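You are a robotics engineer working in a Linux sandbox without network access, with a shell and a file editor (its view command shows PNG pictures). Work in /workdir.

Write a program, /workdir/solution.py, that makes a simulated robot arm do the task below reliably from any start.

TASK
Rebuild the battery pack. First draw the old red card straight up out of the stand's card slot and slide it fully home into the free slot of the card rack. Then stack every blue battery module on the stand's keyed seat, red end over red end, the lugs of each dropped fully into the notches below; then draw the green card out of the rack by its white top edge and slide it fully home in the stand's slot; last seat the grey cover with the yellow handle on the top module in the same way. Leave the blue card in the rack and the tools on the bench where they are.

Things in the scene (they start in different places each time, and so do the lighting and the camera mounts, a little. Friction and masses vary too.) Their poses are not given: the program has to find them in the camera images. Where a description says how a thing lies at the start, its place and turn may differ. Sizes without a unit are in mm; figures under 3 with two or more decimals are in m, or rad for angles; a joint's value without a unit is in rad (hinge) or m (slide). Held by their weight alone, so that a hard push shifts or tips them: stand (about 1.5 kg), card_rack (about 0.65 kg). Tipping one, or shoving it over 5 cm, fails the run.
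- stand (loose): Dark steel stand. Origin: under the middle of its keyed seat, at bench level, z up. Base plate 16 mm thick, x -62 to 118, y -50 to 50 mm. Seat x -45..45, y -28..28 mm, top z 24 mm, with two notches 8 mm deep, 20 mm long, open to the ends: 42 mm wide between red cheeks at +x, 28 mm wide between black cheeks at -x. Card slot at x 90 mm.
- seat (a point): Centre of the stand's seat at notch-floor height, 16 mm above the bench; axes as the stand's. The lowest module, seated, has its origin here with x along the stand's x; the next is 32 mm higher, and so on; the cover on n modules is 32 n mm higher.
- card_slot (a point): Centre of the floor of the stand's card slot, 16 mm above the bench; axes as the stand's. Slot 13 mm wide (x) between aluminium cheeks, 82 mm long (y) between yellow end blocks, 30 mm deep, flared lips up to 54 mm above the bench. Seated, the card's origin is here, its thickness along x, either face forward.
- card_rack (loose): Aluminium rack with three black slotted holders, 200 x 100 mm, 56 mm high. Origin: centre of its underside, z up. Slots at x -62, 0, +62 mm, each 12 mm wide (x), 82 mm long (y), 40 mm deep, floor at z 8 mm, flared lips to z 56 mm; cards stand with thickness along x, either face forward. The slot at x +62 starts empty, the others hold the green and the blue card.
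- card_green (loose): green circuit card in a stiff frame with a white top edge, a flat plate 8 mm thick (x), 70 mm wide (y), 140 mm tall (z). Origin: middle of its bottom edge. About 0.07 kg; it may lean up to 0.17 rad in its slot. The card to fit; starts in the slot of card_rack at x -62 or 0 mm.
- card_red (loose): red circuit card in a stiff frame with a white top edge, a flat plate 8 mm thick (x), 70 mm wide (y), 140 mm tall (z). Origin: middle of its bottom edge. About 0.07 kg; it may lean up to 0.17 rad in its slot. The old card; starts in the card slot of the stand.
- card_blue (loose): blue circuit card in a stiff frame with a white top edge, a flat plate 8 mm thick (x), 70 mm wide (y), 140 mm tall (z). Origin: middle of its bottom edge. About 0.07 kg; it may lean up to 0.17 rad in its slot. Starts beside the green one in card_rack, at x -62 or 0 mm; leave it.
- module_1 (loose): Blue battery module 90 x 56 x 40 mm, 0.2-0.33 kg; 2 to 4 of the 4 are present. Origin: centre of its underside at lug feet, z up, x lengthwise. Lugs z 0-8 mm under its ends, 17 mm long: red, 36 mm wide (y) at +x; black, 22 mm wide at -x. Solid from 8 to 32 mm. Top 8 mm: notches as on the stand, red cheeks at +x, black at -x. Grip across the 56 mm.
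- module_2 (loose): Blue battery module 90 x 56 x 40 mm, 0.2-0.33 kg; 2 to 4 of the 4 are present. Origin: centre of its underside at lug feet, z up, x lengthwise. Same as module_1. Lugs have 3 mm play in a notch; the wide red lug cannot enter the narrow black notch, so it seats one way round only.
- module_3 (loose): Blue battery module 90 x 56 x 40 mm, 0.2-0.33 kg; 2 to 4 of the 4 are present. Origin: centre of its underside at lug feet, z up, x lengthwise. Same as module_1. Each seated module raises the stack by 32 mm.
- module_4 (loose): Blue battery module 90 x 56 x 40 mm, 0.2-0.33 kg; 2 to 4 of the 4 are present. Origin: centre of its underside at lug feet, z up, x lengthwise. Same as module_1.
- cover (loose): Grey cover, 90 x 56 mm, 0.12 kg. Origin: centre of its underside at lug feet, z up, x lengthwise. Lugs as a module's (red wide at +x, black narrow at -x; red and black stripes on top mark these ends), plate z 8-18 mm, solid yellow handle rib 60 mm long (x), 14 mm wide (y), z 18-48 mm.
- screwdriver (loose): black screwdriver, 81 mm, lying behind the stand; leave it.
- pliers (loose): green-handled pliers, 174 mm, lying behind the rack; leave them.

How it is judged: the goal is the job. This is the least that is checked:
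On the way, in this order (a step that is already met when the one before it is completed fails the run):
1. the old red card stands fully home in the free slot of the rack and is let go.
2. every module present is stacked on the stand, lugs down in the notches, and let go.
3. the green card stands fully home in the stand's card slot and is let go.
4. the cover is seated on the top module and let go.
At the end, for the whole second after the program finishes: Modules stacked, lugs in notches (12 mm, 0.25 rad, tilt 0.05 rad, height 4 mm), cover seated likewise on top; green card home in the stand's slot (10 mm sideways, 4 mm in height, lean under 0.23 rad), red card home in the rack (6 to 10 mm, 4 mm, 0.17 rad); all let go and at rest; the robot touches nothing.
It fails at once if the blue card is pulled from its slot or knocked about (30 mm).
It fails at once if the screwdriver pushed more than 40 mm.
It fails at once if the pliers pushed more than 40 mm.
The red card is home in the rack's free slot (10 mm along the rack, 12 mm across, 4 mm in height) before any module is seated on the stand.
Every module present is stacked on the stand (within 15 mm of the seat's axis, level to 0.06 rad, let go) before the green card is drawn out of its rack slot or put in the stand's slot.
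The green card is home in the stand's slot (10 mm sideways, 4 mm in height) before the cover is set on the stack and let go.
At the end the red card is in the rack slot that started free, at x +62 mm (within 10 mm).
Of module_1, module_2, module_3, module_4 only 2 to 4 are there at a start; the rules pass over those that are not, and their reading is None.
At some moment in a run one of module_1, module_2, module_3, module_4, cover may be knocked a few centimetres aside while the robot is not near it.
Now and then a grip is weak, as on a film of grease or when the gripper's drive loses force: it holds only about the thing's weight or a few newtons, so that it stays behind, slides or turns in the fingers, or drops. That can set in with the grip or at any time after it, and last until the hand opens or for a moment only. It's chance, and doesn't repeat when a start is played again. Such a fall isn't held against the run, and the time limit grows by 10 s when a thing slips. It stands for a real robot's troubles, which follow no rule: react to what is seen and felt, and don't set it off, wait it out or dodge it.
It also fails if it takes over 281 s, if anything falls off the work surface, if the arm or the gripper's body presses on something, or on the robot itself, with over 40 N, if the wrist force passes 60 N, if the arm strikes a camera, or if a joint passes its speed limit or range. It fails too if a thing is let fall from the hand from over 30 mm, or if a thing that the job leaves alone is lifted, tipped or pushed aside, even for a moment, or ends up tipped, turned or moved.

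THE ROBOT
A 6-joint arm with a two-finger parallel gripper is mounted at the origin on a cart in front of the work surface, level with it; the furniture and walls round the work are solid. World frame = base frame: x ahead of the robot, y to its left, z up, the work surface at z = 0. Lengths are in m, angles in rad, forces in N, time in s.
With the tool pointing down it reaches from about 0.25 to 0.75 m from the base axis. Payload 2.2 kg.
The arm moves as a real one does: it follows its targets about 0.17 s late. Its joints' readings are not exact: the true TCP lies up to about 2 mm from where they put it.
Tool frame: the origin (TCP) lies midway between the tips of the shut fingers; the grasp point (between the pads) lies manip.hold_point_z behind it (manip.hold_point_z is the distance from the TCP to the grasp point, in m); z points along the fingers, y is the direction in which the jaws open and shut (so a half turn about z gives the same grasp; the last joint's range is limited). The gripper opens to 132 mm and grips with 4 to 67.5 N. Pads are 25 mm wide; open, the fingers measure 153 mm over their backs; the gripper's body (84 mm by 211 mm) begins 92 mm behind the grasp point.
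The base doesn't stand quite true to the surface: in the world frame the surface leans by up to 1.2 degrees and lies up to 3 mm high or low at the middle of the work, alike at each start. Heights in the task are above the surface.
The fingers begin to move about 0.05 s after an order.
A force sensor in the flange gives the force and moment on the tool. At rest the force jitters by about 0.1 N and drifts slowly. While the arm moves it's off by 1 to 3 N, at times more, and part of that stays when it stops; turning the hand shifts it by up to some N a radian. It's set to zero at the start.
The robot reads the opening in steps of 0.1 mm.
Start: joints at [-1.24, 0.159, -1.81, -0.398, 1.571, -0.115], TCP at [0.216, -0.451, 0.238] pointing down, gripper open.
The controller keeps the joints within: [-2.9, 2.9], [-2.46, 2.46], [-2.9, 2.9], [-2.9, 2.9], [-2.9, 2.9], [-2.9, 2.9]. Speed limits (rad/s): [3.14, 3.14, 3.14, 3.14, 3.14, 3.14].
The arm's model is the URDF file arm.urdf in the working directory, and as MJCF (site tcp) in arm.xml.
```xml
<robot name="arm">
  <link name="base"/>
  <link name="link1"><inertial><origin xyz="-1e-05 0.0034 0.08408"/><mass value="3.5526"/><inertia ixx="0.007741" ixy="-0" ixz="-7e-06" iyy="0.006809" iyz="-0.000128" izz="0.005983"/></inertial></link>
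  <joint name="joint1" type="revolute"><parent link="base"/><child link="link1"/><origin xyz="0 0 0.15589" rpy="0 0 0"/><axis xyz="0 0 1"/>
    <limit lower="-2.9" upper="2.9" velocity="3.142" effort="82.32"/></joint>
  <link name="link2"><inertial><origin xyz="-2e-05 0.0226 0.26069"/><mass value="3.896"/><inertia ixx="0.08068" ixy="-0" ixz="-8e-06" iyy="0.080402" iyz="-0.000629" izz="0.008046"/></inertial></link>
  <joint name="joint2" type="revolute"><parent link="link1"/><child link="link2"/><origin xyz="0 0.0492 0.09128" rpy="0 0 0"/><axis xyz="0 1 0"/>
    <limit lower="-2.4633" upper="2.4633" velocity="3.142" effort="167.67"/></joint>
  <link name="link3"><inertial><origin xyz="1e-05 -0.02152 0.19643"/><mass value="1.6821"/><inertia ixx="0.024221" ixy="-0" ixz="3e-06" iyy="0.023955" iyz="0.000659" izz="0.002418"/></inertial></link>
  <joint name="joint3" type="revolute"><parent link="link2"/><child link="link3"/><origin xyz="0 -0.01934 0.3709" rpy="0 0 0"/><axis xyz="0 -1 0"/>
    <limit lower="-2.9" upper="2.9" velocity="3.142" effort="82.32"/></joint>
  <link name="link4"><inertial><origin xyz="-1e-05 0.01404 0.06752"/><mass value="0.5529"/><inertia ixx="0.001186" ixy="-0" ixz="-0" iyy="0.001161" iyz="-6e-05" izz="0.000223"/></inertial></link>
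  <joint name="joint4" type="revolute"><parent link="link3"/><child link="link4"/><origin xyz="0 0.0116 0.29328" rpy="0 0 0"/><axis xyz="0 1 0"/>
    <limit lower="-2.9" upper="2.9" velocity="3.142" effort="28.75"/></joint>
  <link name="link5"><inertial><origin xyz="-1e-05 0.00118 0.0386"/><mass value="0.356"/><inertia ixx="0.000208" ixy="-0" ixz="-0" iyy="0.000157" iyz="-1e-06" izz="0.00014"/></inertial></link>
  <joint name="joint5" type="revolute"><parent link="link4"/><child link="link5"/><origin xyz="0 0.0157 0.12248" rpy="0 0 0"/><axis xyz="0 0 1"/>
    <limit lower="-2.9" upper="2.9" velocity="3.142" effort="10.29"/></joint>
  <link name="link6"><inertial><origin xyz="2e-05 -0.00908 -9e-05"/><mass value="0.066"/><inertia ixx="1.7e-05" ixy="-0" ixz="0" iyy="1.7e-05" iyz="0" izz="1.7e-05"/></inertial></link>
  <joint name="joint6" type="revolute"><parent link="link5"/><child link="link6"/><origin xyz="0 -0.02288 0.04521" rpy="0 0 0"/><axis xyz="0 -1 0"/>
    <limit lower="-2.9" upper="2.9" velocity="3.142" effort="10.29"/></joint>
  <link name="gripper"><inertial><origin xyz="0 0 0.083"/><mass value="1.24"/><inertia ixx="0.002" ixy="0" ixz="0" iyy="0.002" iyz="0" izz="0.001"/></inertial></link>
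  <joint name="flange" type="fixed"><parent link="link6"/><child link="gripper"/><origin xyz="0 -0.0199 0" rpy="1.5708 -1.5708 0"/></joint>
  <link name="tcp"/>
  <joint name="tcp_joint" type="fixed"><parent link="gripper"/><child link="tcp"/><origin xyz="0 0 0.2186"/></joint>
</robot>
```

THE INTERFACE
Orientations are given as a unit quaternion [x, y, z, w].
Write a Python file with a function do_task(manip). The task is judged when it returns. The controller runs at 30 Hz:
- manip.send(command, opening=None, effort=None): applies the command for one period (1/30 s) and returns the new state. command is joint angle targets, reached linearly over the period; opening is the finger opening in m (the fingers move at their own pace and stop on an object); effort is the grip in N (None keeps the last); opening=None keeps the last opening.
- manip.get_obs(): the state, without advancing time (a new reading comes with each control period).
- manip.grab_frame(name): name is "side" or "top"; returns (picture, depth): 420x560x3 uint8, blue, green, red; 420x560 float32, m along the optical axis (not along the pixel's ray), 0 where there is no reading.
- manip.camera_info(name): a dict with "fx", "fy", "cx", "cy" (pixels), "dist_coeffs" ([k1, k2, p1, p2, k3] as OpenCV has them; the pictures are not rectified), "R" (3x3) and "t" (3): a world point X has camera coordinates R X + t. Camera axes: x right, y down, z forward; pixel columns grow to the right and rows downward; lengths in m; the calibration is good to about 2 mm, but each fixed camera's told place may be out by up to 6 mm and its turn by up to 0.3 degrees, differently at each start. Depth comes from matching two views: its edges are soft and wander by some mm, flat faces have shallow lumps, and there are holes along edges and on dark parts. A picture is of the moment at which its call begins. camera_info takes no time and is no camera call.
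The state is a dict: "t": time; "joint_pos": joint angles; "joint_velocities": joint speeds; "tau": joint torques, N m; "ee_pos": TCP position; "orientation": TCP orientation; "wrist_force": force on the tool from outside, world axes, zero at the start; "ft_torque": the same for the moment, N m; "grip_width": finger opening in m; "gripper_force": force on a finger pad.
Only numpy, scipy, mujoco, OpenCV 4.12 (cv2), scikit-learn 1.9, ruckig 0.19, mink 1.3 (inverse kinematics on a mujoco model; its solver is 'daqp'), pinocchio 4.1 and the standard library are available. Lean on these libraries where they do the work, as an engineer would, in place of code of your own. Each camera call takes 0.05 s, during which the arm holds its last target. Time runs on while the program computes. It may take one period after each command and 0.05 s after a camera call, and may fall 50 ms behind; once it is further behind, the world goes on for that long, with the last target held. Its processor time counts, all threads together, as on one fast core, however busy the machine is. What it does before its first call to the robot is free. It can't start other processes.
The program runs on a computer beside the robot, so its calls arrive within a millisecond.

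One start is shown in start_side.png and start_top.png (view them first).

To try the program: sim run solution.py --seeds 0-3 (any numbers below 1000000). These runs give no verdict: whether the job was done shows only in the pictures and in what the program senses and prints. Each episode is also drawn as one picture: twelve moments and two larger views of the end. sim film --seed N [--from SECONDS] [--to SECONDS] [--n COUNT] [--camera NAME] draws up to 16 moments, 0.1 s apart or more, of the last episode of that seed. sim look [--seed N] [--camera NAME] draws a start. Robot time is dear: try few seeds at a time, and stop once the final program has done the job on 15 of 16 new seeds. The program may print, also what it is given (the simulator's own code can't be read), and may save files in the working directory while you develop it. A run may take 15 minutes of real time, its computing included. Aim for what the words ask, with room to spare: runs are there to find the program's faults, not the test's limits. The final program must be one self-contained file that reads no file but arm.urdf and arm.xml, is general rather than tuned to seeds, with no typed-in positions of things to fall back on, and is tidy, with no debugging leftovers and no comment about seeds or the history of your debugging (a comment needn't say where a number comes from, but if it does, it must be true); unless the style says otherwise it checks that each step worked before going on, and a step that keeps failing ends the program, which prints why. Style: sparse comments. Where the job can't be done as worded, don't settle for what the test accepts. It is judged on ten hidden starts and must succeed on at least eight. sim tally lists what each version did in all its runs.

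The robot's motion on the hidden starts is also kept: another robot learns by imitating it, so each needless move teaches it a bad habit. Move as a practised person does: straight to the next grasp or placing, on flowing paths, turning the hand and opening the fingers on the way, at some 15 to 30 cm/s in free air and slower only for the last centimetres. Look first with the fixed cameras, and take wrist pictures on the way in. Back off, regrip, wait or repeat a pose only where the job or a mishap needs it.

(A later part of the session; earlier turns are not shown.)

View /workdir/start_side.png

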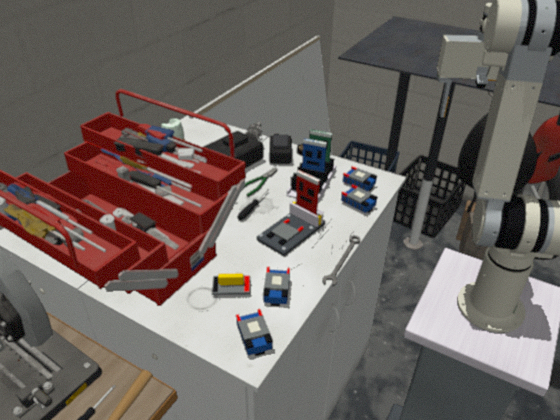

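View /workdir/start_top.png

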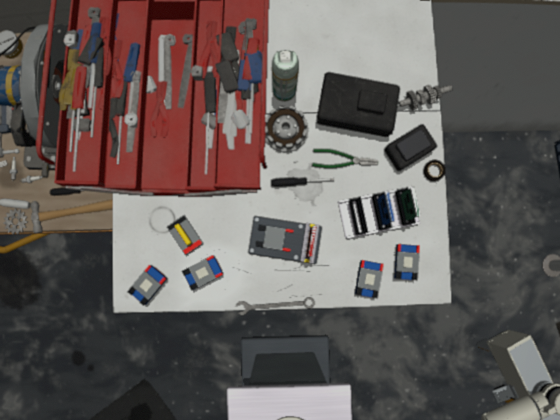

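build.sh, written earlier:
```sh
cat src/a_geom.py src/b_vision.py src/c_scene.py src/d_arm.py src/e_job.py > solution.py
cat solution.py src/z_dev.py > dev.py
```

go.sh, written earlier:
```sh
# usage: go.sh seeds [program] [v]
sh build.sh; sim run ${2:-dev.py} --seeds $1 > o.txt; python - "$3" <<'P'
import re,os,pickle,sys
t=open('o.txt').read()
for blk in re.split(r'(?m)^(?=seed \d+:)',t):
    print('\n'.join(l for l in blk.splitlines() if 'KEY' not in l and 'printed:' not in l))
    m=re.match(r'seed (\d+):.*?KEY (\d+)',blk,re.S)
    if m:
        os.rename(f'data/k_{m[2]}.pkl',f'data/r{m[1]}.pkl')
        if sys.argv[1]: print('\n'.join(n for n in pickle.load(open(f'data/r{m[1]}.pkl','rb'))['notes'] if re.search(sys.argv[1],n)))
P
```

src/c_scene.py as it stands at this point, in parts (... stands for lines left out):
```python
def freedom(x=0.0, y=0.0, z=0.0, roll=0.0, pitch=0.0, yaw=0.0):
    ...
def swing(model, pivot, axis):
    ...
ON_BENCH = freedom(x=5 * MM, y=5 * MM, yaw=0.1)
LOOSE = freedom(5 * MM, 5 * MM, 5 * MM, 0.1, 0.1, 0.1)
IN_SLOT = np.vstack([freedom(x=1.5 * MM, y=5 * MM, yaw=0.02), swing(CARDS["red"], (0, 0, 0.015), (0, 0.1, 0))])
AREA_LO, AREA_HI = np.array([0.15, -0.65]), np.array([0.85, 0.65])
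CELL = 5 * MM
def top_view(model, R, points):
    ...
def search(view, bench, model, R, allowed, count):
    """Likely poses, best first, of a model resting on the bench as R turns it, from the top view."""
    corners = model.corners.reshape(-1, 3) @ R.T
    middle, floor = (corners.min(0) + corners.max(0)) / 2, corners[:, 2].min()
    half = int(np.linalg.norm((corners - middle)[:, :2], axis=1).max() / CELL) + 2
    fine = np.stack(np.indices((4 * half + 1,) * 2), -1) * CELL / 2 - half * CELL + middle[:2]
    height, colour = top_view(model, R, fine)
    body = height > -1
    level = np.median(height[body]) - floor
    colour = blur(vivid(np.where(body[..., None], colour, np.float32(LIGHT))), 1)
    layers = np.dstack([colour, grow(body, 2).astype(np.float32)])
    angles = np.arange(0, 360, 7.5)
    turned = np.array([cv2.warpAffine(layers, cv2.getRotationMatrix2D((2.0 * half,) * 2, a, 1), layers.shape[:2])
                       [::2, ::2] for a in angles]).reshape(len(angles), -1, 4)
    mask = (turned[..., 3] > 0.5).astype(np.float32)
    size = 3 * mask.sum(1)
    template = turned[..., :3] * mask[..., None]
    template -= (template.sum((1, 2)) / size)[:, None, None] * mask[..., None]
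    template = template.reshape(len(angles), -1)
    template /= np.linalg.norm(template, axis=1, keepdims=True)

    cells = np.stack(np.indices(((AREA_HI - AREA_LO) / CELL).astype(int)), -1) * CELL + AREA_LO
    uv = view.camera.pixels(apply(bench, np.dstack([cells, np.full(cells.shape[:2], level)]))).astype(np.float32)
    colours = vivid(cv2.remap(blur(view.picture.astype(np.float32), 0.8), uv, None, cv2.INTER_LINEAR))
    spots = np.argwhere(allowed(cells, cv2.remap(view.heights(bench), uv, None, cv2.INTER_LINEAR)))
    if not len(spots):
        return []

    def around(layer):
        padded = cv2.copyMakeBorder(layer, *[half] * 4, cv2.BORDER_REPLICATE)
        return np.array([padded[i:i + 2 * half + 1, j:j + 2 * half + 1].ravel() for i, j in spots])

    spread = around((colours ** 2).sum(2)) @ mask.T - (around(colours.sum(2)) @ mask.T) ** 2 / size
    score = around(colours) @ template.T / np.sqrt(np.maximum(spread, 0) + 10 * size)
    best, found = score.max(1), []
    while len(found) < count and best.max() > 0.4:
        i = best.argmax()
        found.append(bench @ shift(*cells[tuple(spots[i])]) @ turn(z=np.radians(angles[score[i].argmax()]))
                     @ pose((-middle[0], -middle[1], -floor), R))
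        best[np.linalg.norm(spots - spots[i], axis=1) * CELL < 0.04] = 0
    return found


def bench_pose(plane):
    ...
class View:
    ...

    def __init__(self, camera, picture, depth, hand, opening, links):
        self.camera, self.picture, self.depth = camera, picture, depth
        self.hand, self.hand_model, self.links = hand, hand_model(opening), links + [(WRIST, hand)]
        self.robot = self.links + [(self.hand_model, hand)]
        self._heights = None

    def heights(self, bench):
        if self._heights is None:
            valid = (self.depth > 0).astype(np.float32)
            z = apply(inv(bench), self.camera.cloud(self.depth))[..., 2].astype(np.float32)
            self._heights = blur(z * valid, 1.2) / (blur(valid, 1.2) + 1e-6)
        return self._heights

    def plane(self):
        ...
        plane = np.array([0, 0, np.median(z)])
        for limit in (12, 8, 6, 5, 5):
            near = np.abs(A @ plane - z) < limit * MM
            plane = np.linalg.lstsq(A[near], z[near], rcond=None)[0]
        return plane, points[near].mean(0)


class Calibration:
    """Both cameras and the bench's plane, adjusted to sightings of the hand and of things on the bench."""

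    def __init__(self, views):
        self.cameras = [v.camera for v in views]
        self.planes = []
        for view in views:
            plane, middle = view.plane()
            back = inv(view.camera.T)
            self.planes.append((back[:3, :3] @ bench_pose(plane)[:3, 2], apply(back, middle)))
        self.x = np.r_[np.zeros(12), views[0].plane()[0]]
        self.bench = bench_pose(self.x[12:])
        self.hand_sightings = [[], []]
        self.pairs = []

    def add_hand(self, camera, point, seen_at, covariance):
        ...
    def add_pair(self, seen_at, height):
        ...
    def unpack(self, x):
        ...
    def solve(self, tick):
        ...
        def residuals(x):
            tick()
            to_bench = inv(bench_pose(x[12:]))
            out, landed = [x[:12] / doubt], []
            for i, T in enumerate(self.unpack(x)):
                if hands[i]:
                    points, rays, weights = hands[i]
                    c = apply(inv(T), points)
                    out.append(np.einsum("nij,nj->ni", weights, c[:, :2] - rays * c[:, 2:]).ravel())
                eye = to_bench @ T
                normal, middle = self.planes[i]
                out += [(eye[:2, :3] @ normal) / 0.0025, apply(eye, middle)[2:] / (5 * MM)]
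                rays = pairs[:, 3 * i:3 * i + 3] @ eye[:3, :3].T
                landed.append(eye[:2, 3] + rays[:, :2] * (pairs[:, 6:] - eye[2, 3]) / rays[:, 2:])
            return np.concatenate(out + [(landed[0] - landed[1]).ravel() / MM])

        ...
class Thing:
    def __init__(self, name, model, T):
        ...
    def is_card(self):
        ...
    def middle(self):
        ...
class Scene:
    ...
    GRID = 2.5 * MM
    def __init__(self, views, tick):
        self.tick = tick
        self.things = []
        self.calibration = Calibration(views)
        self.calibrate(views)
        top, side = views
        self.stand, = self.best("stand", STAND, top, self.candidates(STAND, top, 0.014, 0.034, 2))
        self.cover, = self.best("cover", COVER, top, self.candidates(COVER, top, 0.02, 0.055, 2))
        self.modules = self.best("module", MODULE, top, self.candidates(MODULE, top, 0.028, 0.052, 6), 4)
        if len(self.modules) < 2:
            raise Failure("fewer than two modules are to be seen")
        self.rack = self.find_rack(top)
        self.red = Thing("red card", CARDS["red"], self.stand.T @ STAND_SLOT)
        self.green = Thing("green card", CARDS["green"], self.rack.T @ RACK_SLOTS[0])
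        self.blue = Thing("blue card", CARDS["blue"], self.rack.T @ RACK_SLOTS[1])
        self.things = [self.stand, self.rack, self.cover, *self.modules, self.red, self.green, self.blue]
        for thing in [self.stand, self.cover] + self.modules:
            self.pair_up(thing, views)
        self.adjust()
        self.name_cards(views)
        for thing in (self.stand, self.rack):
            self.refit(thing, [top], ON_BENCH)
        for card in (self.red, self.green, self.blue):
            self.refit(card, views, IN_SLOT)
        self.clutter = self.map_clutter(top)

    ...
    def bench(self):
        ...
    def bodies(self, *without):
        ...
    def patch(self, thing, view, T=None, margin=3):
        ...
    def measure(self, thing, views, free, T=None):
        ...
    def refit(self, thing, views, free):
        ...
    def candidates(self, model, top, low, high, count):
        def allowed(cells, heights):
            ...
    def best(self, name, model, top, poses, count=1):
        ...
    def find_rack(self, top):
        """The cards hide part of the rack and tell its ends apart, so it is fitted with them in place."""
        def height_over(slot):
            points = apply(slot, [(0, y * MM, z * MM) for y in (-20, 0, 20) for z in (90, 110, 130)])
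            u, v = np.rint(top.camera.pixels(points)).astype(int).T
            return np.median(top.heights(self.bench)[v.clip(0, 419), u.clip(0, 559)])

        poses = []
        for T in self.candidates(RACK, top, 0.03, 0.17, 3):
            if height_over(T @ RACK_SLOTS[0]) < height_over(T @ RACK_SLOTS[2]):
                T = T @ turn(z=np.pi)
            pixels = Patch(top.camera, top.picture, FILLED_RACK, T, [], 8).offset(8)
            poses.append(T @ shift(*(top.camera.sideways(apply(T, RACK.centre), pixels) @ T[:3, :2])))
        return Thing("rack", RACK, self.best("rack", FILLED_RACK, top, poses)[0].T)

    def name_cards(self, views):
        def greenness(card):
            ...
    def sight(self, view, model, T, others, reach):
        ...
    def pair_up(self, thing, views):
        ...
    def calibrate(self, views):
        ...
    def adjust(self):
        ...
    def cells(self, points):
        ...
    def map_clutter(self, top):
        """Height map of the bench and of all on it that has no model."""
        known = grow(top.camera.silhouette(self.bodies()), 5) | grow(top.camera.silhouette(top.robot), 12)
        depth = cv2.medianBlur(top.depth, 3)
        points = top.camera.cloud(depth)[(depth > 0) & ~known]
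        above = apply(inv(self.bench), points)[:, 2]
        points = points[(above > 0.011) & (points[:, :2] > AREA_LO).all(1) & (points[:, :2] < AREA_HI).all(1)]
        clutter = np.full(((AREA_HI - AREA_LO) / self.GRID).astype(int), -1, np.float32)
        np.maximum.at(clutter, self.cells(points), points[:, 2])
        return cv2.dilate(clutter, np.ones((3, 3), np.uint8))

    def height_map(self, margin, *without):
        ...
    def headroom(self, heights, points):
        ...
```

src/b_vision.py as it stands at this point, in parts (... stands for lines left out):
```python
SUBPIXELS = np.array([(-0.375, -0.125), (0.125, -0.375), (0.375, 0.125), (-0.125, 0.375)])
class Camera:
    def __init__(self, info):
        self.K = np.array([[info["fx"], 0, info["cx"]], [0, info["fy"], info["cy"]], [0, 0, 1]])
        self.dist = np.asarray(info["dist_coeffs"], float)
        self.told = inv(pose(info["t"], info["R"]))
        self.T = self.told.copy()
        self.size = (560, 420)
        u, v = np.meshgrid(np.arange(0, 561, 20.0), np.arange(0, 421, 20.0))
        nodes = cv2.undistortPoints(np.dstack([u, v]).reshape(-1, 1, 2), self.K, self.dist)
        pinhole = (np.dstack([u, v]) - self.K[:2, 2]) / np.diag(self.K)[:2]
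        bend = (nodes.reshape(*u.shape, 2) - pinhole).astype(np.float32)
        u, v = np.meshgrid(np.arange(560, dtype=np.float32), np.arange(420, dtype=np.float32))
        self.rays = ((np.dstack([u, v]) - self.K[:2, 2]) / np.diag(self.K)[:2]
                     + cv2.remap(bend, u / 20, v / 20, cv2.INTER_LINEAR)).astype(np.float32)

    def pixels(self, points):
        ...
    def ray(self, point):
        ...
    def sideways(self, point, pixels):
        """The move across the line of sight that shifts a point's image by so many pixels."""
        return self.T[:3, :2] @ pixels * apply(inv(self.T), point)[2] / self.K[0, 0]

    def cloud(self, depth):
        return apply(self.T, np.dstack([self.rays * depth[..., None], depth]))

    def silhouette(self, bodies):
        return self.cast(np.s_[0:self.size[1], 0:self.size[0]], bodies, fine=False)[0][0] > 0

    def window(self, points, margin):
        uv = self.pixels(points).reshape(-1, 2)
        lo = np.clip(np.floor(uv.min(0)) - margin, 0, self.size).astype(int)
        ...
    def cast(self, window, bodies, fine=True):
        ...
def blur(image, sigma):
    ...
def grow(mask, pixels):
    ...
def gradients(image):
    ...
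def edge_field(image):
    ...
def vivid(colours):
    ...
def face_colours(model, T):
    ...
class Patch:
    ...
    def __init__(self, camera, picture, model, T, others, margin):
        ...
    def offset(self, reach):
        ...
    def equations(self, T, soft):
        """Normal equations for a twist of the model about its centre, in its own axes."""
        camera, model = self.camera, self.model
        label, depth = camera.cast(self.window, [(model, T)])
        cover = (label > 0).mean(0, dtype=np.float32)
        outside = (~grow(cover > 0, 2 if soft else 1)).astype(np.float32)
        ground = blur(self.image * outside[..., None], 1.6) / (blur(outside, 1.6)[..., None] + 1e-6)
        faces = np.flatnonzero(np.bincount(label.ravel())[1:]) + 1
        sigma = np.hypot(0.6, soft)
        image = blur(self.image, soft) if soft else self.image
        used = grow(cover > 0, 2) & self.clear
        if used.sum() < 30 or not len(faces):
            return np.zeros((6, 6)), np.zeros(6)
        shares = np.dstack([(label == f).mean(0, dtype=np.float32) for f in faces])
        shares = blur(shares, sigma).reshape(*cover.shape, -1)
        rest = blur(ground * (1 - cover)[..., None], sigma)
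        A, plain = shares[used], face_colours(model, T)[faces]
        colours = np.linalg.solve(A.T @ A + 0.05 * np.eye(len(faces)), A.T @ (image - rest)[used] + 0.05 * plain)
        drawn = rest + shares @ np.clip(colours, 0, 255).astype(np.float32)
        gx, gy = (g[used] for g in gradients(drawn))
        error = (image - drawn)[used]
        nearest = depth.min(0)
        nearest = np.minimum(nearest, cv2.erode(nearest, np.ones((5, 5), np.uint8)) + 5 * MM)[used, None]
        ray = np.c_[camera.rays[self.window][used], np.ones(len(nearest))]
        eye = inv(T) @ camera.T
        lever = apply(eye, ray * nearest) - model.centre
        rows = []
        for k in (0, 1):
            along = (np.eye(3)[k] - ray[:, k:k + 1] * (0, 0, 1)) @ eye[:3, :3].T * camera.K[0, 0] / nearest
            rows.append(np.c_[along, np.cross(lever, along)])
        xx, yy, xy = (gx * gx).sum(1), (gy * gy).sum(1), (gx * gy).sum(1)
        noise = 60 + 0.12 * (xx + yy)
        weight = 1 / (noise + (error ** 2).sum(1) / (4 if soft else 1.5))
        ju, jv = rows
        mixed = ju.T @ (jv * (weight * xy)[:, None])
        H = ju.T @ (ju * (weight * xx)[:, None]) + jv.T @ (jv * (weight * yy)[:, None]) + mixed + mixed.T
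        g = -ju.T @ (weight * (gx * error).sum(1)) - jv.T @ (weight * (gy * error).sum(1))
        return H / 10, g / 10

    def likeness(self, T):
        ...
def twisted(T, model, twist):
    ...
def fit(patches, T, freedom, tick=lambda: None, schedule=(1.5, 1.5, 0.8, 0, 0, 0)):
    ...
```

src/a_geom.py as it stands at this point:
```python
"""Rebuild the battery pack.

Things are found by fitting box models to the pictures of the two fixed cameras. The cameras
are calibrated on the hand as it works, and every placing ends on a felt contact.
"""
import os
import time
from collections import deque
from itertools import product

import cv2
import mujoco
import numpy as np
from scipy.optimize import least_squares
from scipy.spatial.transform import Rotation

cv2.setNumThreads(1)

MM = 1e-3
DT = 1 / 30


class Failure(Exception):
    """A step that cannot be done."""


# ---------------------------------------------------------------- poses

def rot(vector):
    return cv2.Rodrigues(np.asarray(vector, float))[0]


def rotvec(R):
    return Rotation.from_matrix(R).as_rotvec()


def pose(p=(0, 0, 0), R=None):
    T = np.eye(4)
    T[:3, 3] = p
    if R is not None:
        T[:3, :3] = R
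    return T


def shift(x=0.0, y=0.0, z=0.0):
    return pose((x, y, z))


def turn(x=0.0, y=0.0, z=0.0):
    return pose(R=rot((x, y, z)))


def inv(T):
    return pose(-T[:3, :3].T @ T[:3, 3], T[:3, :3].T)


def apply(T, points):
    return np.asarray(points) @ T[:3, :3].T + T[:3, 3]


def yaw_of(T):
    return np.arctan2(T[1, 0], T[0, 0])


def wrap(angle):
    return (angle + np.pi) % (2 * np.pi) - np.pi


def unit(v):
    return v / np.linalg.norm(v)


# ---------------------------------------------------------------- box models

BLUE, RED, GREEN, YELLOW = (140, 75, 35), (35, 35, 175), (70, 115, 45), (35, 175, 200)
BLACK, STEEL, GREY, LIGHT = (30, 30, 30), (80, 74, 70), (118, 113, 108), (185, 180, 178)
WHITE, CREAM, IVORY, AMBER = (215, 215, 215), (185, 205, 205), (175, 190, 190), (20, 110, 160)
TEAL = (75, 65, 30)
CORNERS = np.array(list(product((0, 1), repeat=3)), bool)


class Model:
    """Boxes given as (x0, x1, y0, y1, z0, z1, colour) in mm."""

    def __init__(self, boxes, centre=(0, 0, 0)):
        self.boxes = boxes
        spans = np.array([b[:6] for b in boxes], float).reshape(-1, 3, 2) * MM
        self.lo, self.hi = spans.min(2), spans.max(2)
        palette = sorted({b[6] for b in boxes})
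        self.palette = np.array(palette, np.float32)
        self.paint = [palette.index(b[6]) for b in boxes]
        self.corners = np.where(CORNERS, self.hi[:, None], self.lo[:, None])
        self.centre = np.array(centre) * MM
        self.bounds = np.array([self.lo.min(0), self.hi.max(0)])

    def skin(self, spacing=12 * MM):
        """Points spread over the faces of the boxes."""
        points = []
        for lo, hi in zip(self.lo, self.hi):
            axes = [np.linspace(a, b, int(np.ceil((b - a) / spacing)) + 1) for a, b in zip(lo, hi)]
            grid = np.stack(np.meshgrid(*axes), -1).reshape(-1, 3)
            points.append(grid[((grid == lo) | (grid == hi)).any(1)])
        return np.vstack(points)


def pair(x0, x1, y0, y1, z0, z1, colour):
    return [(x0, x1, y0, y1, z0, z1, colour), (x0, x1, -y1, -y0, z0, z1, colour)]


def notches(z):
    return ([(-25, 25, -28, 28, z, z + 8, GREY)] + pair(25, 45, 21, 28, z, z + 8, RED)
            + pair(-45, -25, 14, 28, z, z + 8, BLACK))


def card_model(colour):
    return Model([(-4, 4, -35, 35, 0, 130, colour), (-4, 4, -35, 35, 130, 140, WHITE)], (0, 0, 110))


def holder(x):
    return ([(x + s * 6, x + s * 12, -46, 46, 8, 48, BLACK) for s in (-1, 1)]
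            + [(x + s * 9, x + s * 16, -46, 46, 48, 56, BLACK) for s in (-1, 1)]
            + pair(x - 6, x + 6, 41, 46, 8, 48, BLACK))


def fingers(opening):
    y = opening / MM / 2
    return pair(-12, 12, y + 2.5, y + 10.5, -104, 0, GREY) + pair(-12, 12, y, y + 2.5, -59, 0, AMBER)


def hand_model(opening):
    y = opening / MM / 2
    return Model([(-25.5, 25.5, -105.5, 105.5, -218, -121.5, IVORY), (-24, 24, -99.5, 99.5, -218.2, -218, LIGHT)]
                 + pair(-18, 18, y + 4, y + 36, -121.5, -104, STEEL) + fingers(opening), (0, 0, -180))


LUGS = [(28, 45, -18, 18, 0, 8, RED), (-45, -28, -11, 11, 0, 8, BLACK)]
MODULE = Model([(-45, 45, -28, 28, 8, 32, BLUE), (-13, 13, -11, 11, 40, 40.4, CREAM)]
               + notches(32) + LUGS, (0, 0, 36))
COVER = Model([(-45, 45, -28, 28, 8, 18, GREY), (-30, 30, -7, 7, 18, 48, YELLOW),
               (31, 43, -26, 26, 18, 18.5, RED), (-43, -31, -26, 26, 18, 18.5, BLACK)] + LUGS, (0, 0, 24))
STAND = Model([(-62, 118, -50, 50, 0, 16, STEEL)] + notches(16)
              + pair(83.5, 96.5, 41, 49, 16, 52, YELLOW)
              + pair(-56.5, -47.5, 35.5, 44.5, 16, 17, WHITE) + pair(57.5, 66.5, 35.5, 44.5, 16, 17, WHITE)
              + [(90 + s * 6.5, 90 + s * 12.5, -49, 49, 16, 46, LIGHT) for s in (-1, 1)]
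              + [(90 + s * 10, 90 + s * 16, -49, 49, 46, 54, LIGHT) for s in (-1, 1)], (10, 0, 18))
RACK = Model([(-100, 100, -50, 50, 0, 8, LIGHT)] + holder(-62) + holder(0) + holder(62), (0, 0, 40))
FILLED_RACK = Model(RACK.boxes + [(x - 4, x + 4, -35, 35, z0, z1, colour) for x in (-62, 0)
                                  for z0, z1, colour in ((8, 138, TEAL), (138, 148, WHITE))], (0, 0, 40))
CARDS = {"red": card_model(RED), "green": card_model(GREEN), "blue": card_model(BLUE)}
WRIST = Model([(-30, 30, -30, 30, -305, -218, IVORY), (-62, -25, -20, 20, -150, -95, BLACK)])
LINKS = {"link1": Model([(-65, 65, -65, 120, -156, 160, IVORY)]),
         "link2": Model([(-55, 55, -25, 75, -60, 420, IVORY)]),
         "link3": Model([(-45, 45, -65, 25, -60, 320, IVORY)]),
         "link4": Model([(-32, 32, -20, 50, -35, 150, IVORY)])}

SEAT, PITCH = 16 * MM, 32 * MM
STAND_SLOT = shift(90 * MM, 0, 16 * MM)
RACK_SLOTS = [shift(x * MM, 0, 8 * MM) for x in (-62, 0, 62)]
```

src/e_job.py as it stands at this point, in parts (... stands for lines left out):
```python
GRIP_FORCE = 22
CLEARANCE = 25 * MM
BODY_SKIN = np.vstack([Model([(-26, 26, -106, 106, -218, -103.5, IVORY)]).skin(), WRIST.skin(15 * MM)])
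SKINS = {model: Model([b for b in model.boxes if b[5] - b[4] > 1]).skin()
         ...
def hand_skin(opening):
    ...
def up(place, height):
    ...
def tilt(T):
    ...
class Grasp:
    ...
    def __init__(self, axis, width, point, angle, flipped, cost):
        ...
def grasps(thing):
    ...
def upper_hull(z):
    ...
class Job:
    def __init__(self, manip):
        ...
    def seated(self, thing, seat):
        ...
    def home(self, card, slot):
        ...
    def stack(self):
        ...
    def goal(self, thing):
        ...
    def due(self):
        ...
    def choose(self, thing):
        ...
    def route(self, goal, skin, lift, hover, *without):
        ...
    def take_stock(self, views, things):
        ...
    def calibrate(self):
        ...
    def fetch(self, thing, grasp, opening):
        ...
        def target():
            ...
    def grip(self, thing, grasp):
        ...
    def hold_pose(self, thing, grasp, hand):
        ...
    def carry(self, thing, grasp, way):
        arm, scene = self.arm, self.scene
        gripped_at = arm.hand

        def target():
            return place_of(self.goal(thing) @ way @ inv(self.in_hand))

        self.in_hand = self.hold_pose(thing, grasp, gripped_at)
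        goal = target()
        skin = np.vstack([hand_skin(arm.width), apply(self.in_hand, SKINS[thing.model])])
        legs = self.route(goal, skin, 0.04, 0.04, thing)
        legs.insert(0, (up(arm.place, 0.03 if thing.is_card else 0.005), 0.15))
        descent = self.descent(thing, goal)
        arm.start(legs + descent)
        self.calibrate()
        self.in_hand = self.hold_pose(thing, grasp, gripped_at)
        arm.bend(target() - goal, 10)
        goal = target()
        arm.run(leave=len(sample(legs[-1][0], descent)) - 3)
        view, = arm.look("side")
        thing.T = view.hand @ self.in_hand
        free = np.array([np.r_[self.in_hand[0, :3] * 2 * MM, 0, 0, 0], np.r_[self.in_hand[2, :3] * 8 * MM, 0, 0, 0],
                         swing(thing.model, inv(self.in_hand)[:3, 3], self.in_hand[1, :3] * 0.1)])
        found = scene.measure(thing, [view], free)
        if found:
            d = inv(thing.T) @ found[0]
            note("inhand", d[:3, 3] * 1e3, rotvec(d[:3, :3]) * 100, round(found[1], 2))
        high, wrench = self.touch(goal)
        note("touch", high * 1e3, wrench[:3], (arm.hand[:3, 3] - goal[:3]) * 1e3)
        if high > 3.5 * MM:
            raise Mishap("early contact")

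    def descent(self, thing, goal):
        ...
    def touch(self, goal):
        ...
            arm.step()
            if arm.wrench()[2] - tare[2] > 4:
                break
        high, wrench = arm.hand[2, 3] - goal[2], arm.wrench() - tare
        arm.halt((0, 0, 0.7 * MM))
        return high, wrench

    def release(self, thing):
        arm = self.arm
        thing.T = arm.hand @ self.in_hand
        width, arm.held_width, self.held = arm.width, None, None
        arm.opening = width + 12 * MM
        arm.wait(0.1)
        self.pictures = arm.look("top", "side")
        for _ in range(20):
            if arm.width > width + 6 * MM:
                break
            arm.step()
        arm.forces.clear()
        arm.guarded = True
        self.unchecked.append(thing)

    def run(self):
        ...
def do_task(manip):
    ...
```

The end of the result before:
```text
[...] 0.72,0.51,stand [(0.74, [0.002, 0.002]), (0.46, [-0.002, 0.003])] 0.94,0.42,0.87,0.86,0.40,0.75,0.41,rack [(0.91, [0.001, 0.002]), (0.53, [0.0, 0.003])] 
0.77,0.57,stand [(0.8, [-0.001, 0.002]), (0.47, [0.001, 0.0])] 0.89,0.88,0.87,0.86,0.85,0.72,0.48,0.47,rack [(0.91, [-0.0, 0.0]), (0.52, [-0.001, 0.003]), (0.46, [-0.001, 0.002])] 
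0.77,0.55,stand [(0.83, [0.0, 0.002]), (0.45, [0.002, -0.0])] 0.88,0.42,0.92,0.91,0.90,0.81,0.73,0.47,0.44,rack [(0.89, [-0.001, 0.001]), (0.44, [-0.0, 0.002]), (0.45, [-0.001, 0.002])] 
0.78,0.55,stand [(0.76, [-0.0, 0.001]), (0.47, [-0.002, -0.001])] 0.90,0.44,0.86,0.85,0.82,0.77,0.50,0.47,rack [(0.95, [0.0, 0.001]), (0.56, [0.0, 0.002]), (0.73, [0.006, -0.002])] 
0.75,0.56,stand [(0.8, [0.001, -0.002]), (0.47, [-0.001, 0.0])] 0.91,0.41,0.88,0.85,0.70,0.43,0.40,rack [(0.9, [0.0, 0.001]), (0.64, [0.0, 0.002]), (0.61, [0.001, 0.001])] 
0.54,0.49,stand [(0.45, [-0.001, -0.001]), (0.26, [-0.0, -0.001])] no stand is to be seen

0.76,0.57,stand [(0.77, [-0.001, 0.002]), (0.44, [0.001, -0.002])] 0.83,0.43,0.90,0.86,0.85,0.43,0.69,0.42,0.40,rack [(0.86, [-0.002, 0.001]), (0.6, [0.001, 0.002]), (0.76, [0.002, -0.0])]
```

```bash
cd /workdir; python - <<'E'
s=open('src/c_scene.py').read()
a=s.index("    def heights(self, bench)");b=s.index("class Calibration")
s=s[:a]+'''    @cached_property
    def heights(self):
        valid = (self.depth > 0).astype(np.float32)
        return blur(self.camera.heights(self.depth) * valid, 1.2) / (blur(valid, 1.2) + 1e-6)


'''+s[b:]
s=s.replace("        self._heights = None\n","").replace("view.heights(bench)","view.heights").replace("top.heights(self.bench)","top.heights")
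s=s.replace('''        self.planes = []
        for view in views:
            plane, middle = view.plane()
            back = inv(view.camera.T)
            self.planes.append((back[:3, :3] @ bench_pose(plane)[:3, 2], apply(back, middle)))
        self.x = np.r_[np.zeros(12), views[0].plane()[0]]
''','''        planes = [view.camera.find_bench(view.depth) for view in views]
        self.x = np.r_[np.zeros(12), planes[0]]
''').replace("normal, middle = self.planes[i]","normal, middle = self.cameras[i].ground")
s=s.replace("STAND, top, 0.014, 0.034","STAND, top, 0.008, 0.036").replace("COVER, top, 0.02, 0.055","COVER, top, 0.016, 0.058").replace("MODULE, top, 0.028, 0.052","MODULE, top, 0.027, 0.053").replace("RACK, top, 0.03,","RACK, top, 0.025,")
s=s.replace('''        points = top.camera.cloud(depth)[(depth > 0) & ~known]
        above = apply(inv(self.bench), points)[:, 2]
        points = points[(above > 0.011) & (points[:, :2] > AREA_LO).all(1) & (points[:, :2] < AREA_HI).all(1)]
''','''        heights = top.camera.heights(depth)
        points = apply(inv(self.bench), top.camera.cloud(depth))
        points[..., 2] = heights
        points = apply(self.bench, points[(depth > 0) & ~known & (heights > 0.01)])
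        points = points[(points[:, :2] > AREA_LO).all(1) & (points[:, :2] < AREA_HI).all(1)]
''')
open('src/c_scene.py','w').write(s)
s=open('src/b_vision.py').read()
s=s.replace('''    def silhouette''','''    def find_bench(self, depth):
        """Fit the bench's plane; ground keeps it in the camera's frame, with the depth's own bias."""
        points = self.cloud(depth)[::3, ::3][depth[::3, ::3] > 0]
        reach = np.linalg.norm(points[:, :2], axis=1)
        points = points[(points[:, 0] > 0.25) & (reach < 0.8) & (np.abs(points[:, 2]) < 0.035)]
        A, z = np.c_[points[:, :2], np.ones(len(points))], points[:, 2]
        plane = np.array([0, 0, np.median(z)])
        for limit in (12, 8, 6, 5, 5):
            near = np.abs(A @ plane - z) < limit * MM
            plane = np.linalg.lstsq(A[near], z[near], rcond=None)[0]
        self.ground = (unit(np.r_[-plane[:2], 1]) @ self.T[:3, :3], apply(inv(self.T), points[near].mean(0)))
        return plane

    def heights(self, depth):
        normal, point = self.ground
        return (depth * (self.rays @ normal[:2] + normal[2]) - point @ normal).astype(np.float32)

    def silhouette''').replace("        self.size = (560, 420)\n","        self.size, self.ground = (560, 420), None\n")
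open('src/b_vision.py','w').write(s)
s=open('src/a_geom.py').read()
s=s.replace("from itertools","from functools import cached_property\nfrom itertools")
open('src/a_geom.py','w').write(s)
E
sh build.sh; export OMP_NUM_THREADS=1; for w in rack stand red; do python t7.py $w > $w.txt & done; wait; tail -n 20 rack.txt stand.txt red.txt
```

View /workdir/rack.png

```text
==> rack.txt <==
top [ 0.1 -0.   0. ] [0.3 0.1 0.1] side [-1.2 -0.8  1.2] side-top [-1.3 -0.8  1.2] [0.7 0.8 0.8]
{'ry': 44.5, 'rz': 14.0, 'w': 11.5, 'y': 45.5, 'l1': 12.0, 'l2': 15.0, 'ly': 46.0, 'lz': 54.0, 'ey': 46.0, 'ez': 47.0}
top [-0.  -0.   0.1] [0.2 0.1 0.1] side [-1.1 -1.1  0.8] side-top [-1.1 -1.   0.7] [0.7 0.7 0.8]
{'ry': 44.5, 'rz': 16.0, 'w': 11.5, 'y': 45.5, 'l1': 11.5, 'l2': 15.0, 'ly': 46.0, 'lz': 53.0, 'ey': 46.0, 'ez': 45.0}
top [-0.1 -0.   0.1] [0.2 0.1 0.1] side [-1.1 -1.   0.7] side-top [-1.  -1.   0.6] [0.7 0.7 0.7]
{'ry': 44.0, 'rz': 18.0, 'w': 11.5, 'y': 45.5, 'l1': 12.5, 'l2': 15.5, 'ly': 46.0, 'lz': 51.5, 'ey': 46.0, 'ez': 44.5}
top [ 0.  -0.1  0. ] [0.2 0.1 0.1] side [-1.  -0.7  0.5] side-top [-1.1 -0.7  0.5] [0.8 0.6 0.6]
0.5 [20608, 5902] 0.6 [18675, 5293] 0.7 [17606, 5035] 0.8 [17126, 5021] 0.9 [17055, 5201] 1 [17297, 5540] 
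==> stand.txt <==
top [-0.  0. -0.] [0.1 0.  0. ] side [0.6 0.  0.7] side-top [0.6 0.  0.7] [0.5 0.5 0.2]
{'ex': 6.0, 'ey': 48.0, 'ez': 52.0, 'b': 4.5, 'bz': 19.0, 'w': 13.5, 'y': 48.5, 'l1': 13.0, 'l2': 16.0, 'lz': 52.0}
top [-0.   0.   0.1] [0.1 0.  0.1] side [ 0.8 -0.1  0.7] side-top [ 0.8 -0.1  0.6] [0.5 0.5 0.1]
{'ex': 5.5, 'ey': 48.0, 'ez': 50.5, 'b': 4.5, 'bz': 20.0, 'w': 13.5, 'y': 48.5, 'l1': 13.5, 'l2': 16.0, 'lz': 51.5}
top [0.  0.  0.1] [0.1 0.  0.1] side [ 0.7 -0.1  0.7] side-top [ 0.7 -0.1  0.6] [0.4 0.4 0.1]
{'ex': 5.5, 'ey': 48.0, 'ez': 50.5, 'b': 4.5, 'bz': 20.5, 'w': 13.5, 'y': 48.5, 'l1': 14.0, 'l2': 16.0, 'lz': 51.5}
top [ 0.  -0.   0.1] [0.1 0.  0.1] side [ 0.7 -0.1  0.7] side-top [ 0.7 -0.1  0.6] [0.4 0.4 0.1]
0.5 [7722, 11080] 0.6 [7060, 10540] 0.7 [7209, 10380] 0.8 [7853, 10489] 0.9 [8828, 10821] 1 [10040, 11346] 
==> red.txt <==
top [ 0.3  0.8 -0.2] [0.4 1.1 0.5] side [ 0.1  0.  -0.6] side-top [-0.2 -0.8 -0.4] [0.9 1.2 1.7]
{'z': 128.0, 't': 4.5, 'y': 35.5, 'top': 140.0}
top [ 0.4  1.1 -0.4] [0.4 1.3 0.9] side [ 0.6  0.2 -0.5] side-top [ 0.2 -0.9 -0.2] [0.7 1.4 2.1]
{'z': 128.0, 't': 4.5, 'y': 35.5, 'top': 140.0}
top [ 0.4  1.1 -0.4] [0.4 1.3 0.9] side [ 0.6  0.2 -0.5] side-top [ 0.2 -0.9 -0.2] [0.7 1.4 2.1]
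{'z': 128.0, 't': 4.5, 'y': 35.5, 'top': 140.0}
top [ 0.4  1.1 -0.4] [0.4 1.3 0.9] side [ 0.6  0.2 -0.5] side-top [ 0.2 -0.9 -0.2] [0.7 1.4 2.1]
0.5 [4004, 7449] 0.6 [3710, 7096] 0.7 [3549, 6936] 0.8 [3504, 6938] 0.9 [3548, 7075] 1 [3661, 7316]
```

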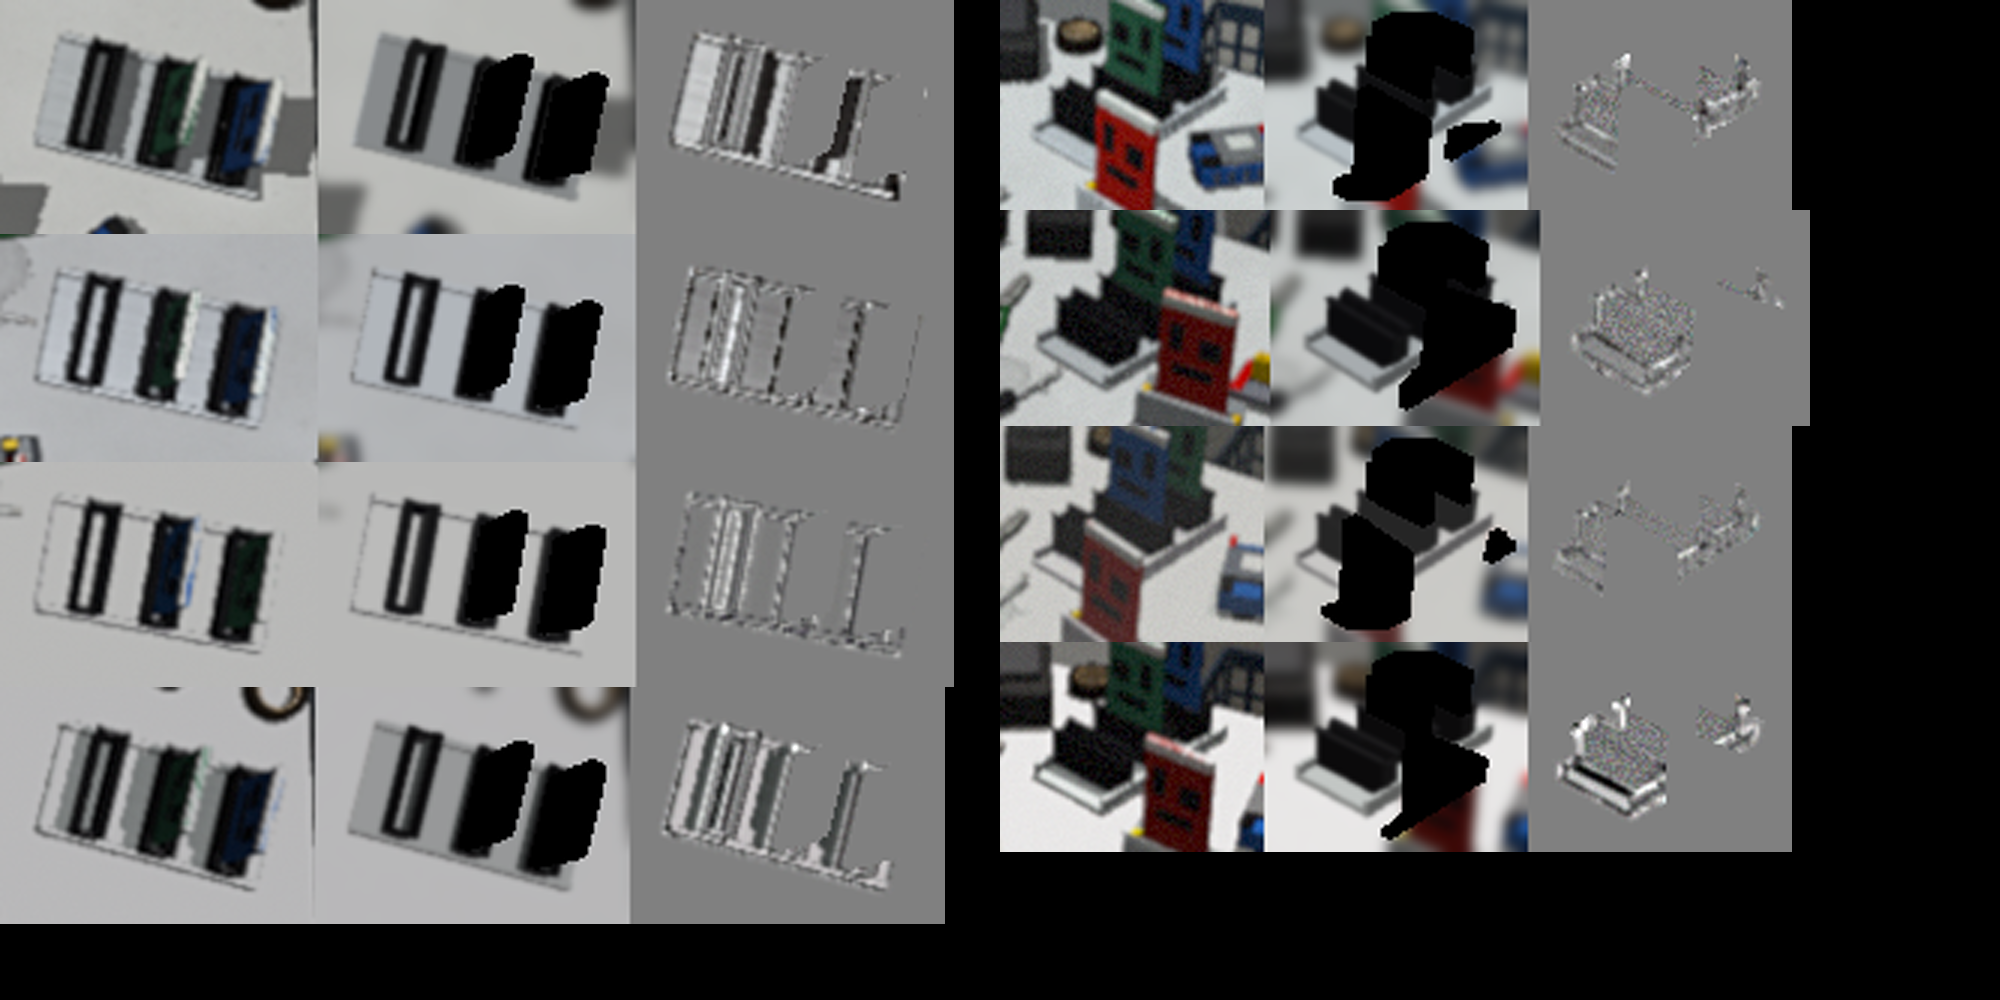

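```bash
cd /workdir; python - <<'E'
s=open('src/a_geom.py').read()
a=s.index("def card_model");b=s.index("def fingers")
s=s[:a]+'''def card_model(colour):
    return Model([(-4, 4, -35, 35, 0, 128, colour), (-4.4, 4.4, -35.4, 35.4, 128, 140, WHITE)], (0, 0, 110))


def cheeks(x, inner, outer, y, z0, z1, colour):
    return [(x + s * inner, x + s * outer, -y, y, z0, z1, colour) for s in (-1, 1)]


def holder(x):
    return (cheeks(x, 6, 11.5, 46, 8, 48, BLACK) + cheeks(x, 7, 12.5, 46, 48, 51, BLACK)
            + cheeks(x, 10, 15.5, 46, 51, 54, BLACK) + pair(x - 6, x + 6, 41, 46, 8, 46, BLACK))


'''+s[b:]
a=s.index("STAND = Model");b=s.index("CARDS = ")
s=s[:a]+'''STAND = Model([(-62, 118, -50, 50, 0, 16, STEEL)] + notches(16) + pair(84, 96, 41, 48, 16, 51, YELLOW)
              + pair(-56.5, -47.5, 35.5, 44.5, 16, 20, WHITE) + pair(57.5, 66.5, 35.5, 44.5, 16, 20, WHITE)
              + cheeks(90, 6.5, 13.5, 48.5, 16, 46, LIGHT) + cheeks(90, 7.5, 14, 48.5, 46, 50, LIGHT)
              + cheeks(90, 10.5, 16, 48.5, 50, 52, LIGHT), (10, 0, 18))
RACK = Model([(-100, 100, -50, 50, 0, 8, LIGHT)] + pair(-100, 100, 44, 50, 8, 16, LIGHT)
             + holder(-62) + holder(0) + holder(62), (0, 0, 40))
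FILLED_RACK = Model(RACK.boxes + [(x - 4, x + 4, -35, 35, z0, z1, colour) for x in (-62, 0)
                                  for z0, z1, colour in ((8, 136, TEAL), (136, 148, WHITE))], (0, 0, 40))
'''+s[b:]
open('src/a_geom.py','w').write(s)
s=open('src/b_vision.py').read()
s=s.replace("np.hypot(0.6, soft)","np.hypot(0.7, soft)")
open('src/b_vision.py','w').write(s)
s=open('src/e_job.py').read()
a=s.index("        high, wrench = self.touch(goal)");b=s.index("    def release")
s=s[:a]+'''        self.seat(thing, goal)

    def descent(self, thing, goal):
        if thing.is_card:
            mouth = 40 * MM if thing is self.scene.red else 30 * MM
            legs = [(mouth + 12 * MM, 0.15), (mouth - 2 * MM, 0.035), (7 * MM, 0.08)]
        else:
            legs = [(15 * MM, 0.15)]
        slant = self.goal(thing)[:3, 2]
        return [(goal + np.r_[slant * h, 0, 0, 0], speed) for h, speed in legs + [(2 * MM, 0.025), (-2.5 * MM, 0.012)]]

    def touch(self, tare):
        """Run on until the held thing meets something, and give the wrench then."""
        arm = self.arm
        arm.guarded = free = False
        while arm.moving:
            arm.step()
            pressing = arm.wrench()[2] - tare[2]
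            if free and pressing > 4 or pressing > 35:
                break
            free = free or pressing < 2
        wrench = arm.wrench(2) - tare
        arm.halt((0, 0, 1 * MM))
        return wrench

    def seat(self, thing, goal):
        """Lower the held thing until it is felt to be home; if it catches on the way, feel for the opening."""
        arm, axes = self.arm, self.goal(thing)[:3, :3]
        tare, aim, nudges = np.median(arm.forces, 0), goal, None
        while True:
            wrench = self.touch(tare)
            high = arm.hand[2, 3] - goal[2]
            note("touch", thing.name, high * 1e3, wrench[:3] @ axes, wrench[3:] @ axes * 100, (arm.hand[:3, 3] - aim[:3]) @ axes * 1e3)
            if high < 3.5 * MM:
                return
            if nudges is None:
                if thing.is_card:
                    side = -np.sign(wrench[3:] @ axes[:, 1])
                    nudges = [(side * x, y) for x, y in ((2, 0), (-2, 0), (4, 0), (-4, 0), (0, 4), (0, -4))]
                else:
                    nudges = [(3, 0), (-3, 0), (0, 3), (0, -3), (3, 3), (-3, -3), (3, -3), (-3, 3)]
            if not nudges:
                raise Mishap(f"the {thing.name} will not go in")
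            aim = goal + np.r_[axes[:, :2] @ nudges.pop(0) * MM, 0, 0, 0]
            above = aim + np.r_[axes[:, 2] * (high + 4 * MM), 0, 0, 0]
            arm.start([(up(arm.place, 3 * MM), 0.03), (above, 0.02)]
                      + [leg for leg in self.descent(thing, aim) if leg[0][2] < above[2]])

'''+s[b:]
open('src/e_job.py','w').write(s)
E
sh go.sh 0-1 dev.py .
```

```text

seed 0: ran (10.53 s, 0.85 s of it while the program computed)
  peaks (forces smoothed over 0.04 s; joint_speed as a share of its limit): {'wrist_N': 10.01, 'joint_speed': 0.37}
    Stopped: the grip is lost
0.12 plan red card 0.00 32.00 [ 499.6 -129.3  131.4 -386.   -12.3   -7.1]
2.40 stock red card [-0.   0.7  0. ] [0.  0.2 0.1] 0.87
3.62 grip red card 7.88 21.96 [-1.8  0.6  5.7]
3.73 hold [-1.5 -0.1  2.1] [-0.  -0.5 -0. ]
3.85 cal [-0.4  1.5  0.9 -1.4  0.4 -1.7 -0.8 -5.9 -2.4  3.1  0.1  2.6] [ 7.1 -1.8] -1.51
3.85 hold [-1.4 -1.3  1. ] [ 0.1 -0.5 -0. ]
4.72 inhand [-0.   0.9 -0.6] [ 1.2 -0.   0. ] 0.90
6.33 touch red card -0.08 [-2.2  2.   3.6] [38.   4.6  2.1] [-0.4 -0.4 -0.1]
6.55 plan module 0.00 80.00 [ 437.6 -216.9   11.  -629.   -11.9    4.7]
6.70 cal [-0.5  1.6  0.8 -1.1  0.6 -1.4 -0.9 -5.7 -2.3  3.4  0.   2.9] [ 7.3 -1.9] -1.65
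7.25 stock module [-1.   0.4 -0. ] [-0.  0. -3.] 0.89
7.33 stock red card [0.4 1.  0. ] [ 0.  -1.9 -0.8] 0.87
8.57 grip module 56.25 21.79 [-3.4  3.4  8.3]
8.68 hold [-1.1  0.2  1.6] [-0.  -0.3  0.1]
8.83 cal [-0.7  1.6  1.2 -1.1  1.1 -1.4 -0.8 -5.6 -2.   3.5  0.1  2.8] [ 7.3 -2.1] -1.80
8.83 hold [-0.9  0.4  1.6] [-0.1 -0.3  0.1]
seed 1: ran (26.6 s, 1.0 s of it while the program computed)
  peaks (forces smoothed over 0.04 s; joint_speed as a share of its limit): {'wrist_N': 14.77, 'joint_speed': 0.68}
    Stopped: the module is not where it was
seed 0 drawn, picture: /workdir/pics/film_24_0.png
seed 1 drawn, picture: /workdir/pics/film_24_1.png
2 run
0.12 plan red card 0.00 32.00 [565.7 -85.3 134.5 349.8 -11.4 -16.8]
2.85 stock red card [0. 0. 0.] [-0.   0.2  0.1] 0.85
3.98 grip red card 7.88 21.97 [-1.4  0.1  3.9]
4.10 hold [-0.7 -0.7  1.5] [ 0.2 -0.3 -0. ]
4.25 cal [ 1.1 -3.3 -1.6  0.8  4.8  0.3 -0.1 -1.  -2.1 -0.5 -1.4  0.5] [ 8.  -2.6] -1.09
4.25 hold [ 0.7 -1.7  2.1] [ 0.2 -0.3 -0.1]
5.18 inhand [0.  0.3 0.2] [-0.3 -0.   0. ] 0.91
5.97 touch red card 39.36 [-2.5  1.8  9. ] [58.  31.3  2.4] [-0.5 -1.7 39.3]
7.57 touch red card -0.22 [-1.8  0.2  3.1] [ 6.5 -1.  -2.3] [-0.3 -0.8 -0.2]
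7.78 plan module 0.00 80.00 [ 465.6 -267.    12.3  811.5   -6.3  -13.2]
7.90 cal [ 1.2 -3.  -1.8  1.1  4.7  0.4  0.  -0.9 -2.8 -0.6 -1.8  0.4] [ 8.1 -2.6] -1.45
8.62 stock module [ 0.1  0.3 -0. ] [-0.  -0.  -0.7] 0.86
8.73 stock red card [-2.   1.3  0. ] [0.  1.7 0.9] 0.84
9.93 grip module 56.00 21.94 [-3.9  2.3  8.3]
10.05 hold [-0.2 -1.1  1.7] [ 0.3 -0.   0. ]
10.17 cal [ 1.4 -2.7 -2.   1.5  4.5  0.3  0.3 -0.8 -2.9 -0.6 -2.1  0.4] [ 8.2 -2.6] -1.53
10.17 hold [-0.  -1.1  1.8] [ 0.3 -0.   0. ]
11.57 inhand [0.4 0.  2. ] [ 0.  -1.9 -0. ] 0.85
13.08 touch module 0.40 [ 0.6 -3.2  4.9] [-28.3  10.2  -5.4] [0.  0.3 0.4]
13.30 plan module 0.00 80.00 [ 435.3  148.8    9.6 -704.3  -13.9    5.9]
13.45 cal [ 1.7 -2.4 -2.1  1.6  4.2  0.   0.2 -0.4 -3.3 -0.4 -2.1  0.2] [ 8.3 -2.7] -1.66
14.35 stock module [-0.1  0.2  0. ] [-0.   0.  -1.3] 0.93
14.38 stock module [-1.  -0.5  0. ] [-0.   0.   1.3] 0.98
15.55 grip module 56.12 21.86 [-3.9 -1.3  9.9]
15.67 hold [-0.6  0.9  1.7] [-0.3 -0.2 -0.1]
15.82 cal [ 1.7 -2.3 -2.   1.7  4.3  0.2 -0.3 -0.2 -3.3 -0.2 -1.8  0.4] [ 8.3 -2.7] -1.75
15.82 hold [-0.4  0.9  1.8] [-0.3 -0.2 -0. ]
16.80 inhand [0.2 0.  5.7] [ 0.  -5.3  0. ] 0.91
18.07 touch module -0.63 [-0.1 -2.3  3.4] [-29.8  12.   -1.9] [ 0.1  0.1 -0.6]
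18.28 plan module 0.00 80.00 [566.8 246.   10.8 155.1 -13.6  -7. ]
18.43 cal [ 1.8 -2.1 -2.   1.9  4.1  0.  -0.4 -0.3 -3.3 -0.3 -1.8  0.4] [ 8.3 -2.7] -1.67
19.40 stock module [-0.  -0.3  0. ] [-0.  -0.   0.5] 0.90
19.43 stock module [1.1 0.  0. ] [-0.   0.   1.1] 0.98
20.63 grip module 55.88 22.00 [-0.1 -1.4  2.9]
20.75 hold [-1.7  0.   1.7] [-0.1 -0.4 -0.1]
20.90 cal [ 1.7 -2.3 -2.1  1.7  4.2  0.1 -0.   0.1 -2.9 -0.  -1.9  0.2] [ 8.3 -2.8] -1.57
20.90 hold [-1.7  0.   1.6] [-0.1 -0.4 -0.1]
22.30 inhand [-1.2  0.  -0.8] [0.  5.8 0. ] 0.87
23.48 touch module -0.53 [-0.8 -4.5  3.2] [-10.1   2.9  -3.5] [ 0.2  0.3 -0.5]
23.70 plan green card 0.00 32.00 [ 591.4 -366.6  127.3 -118.   -14.7   34.3]
23.85 cal [ 1.9 -1.9 -2.1  2.   4.  -0.  -0.1 -0.1 -3.  -0.1 -2.   0.2] [ 8.4 -2.7] -1.52
25.13 stock green card [ 0.1 -1.6  0. ] [ 0.  -1.1  0.2] 0.70
25.25 stock module [-0.8 -2.1  0. ] [-0.   0.  -1.2] 0.64
```

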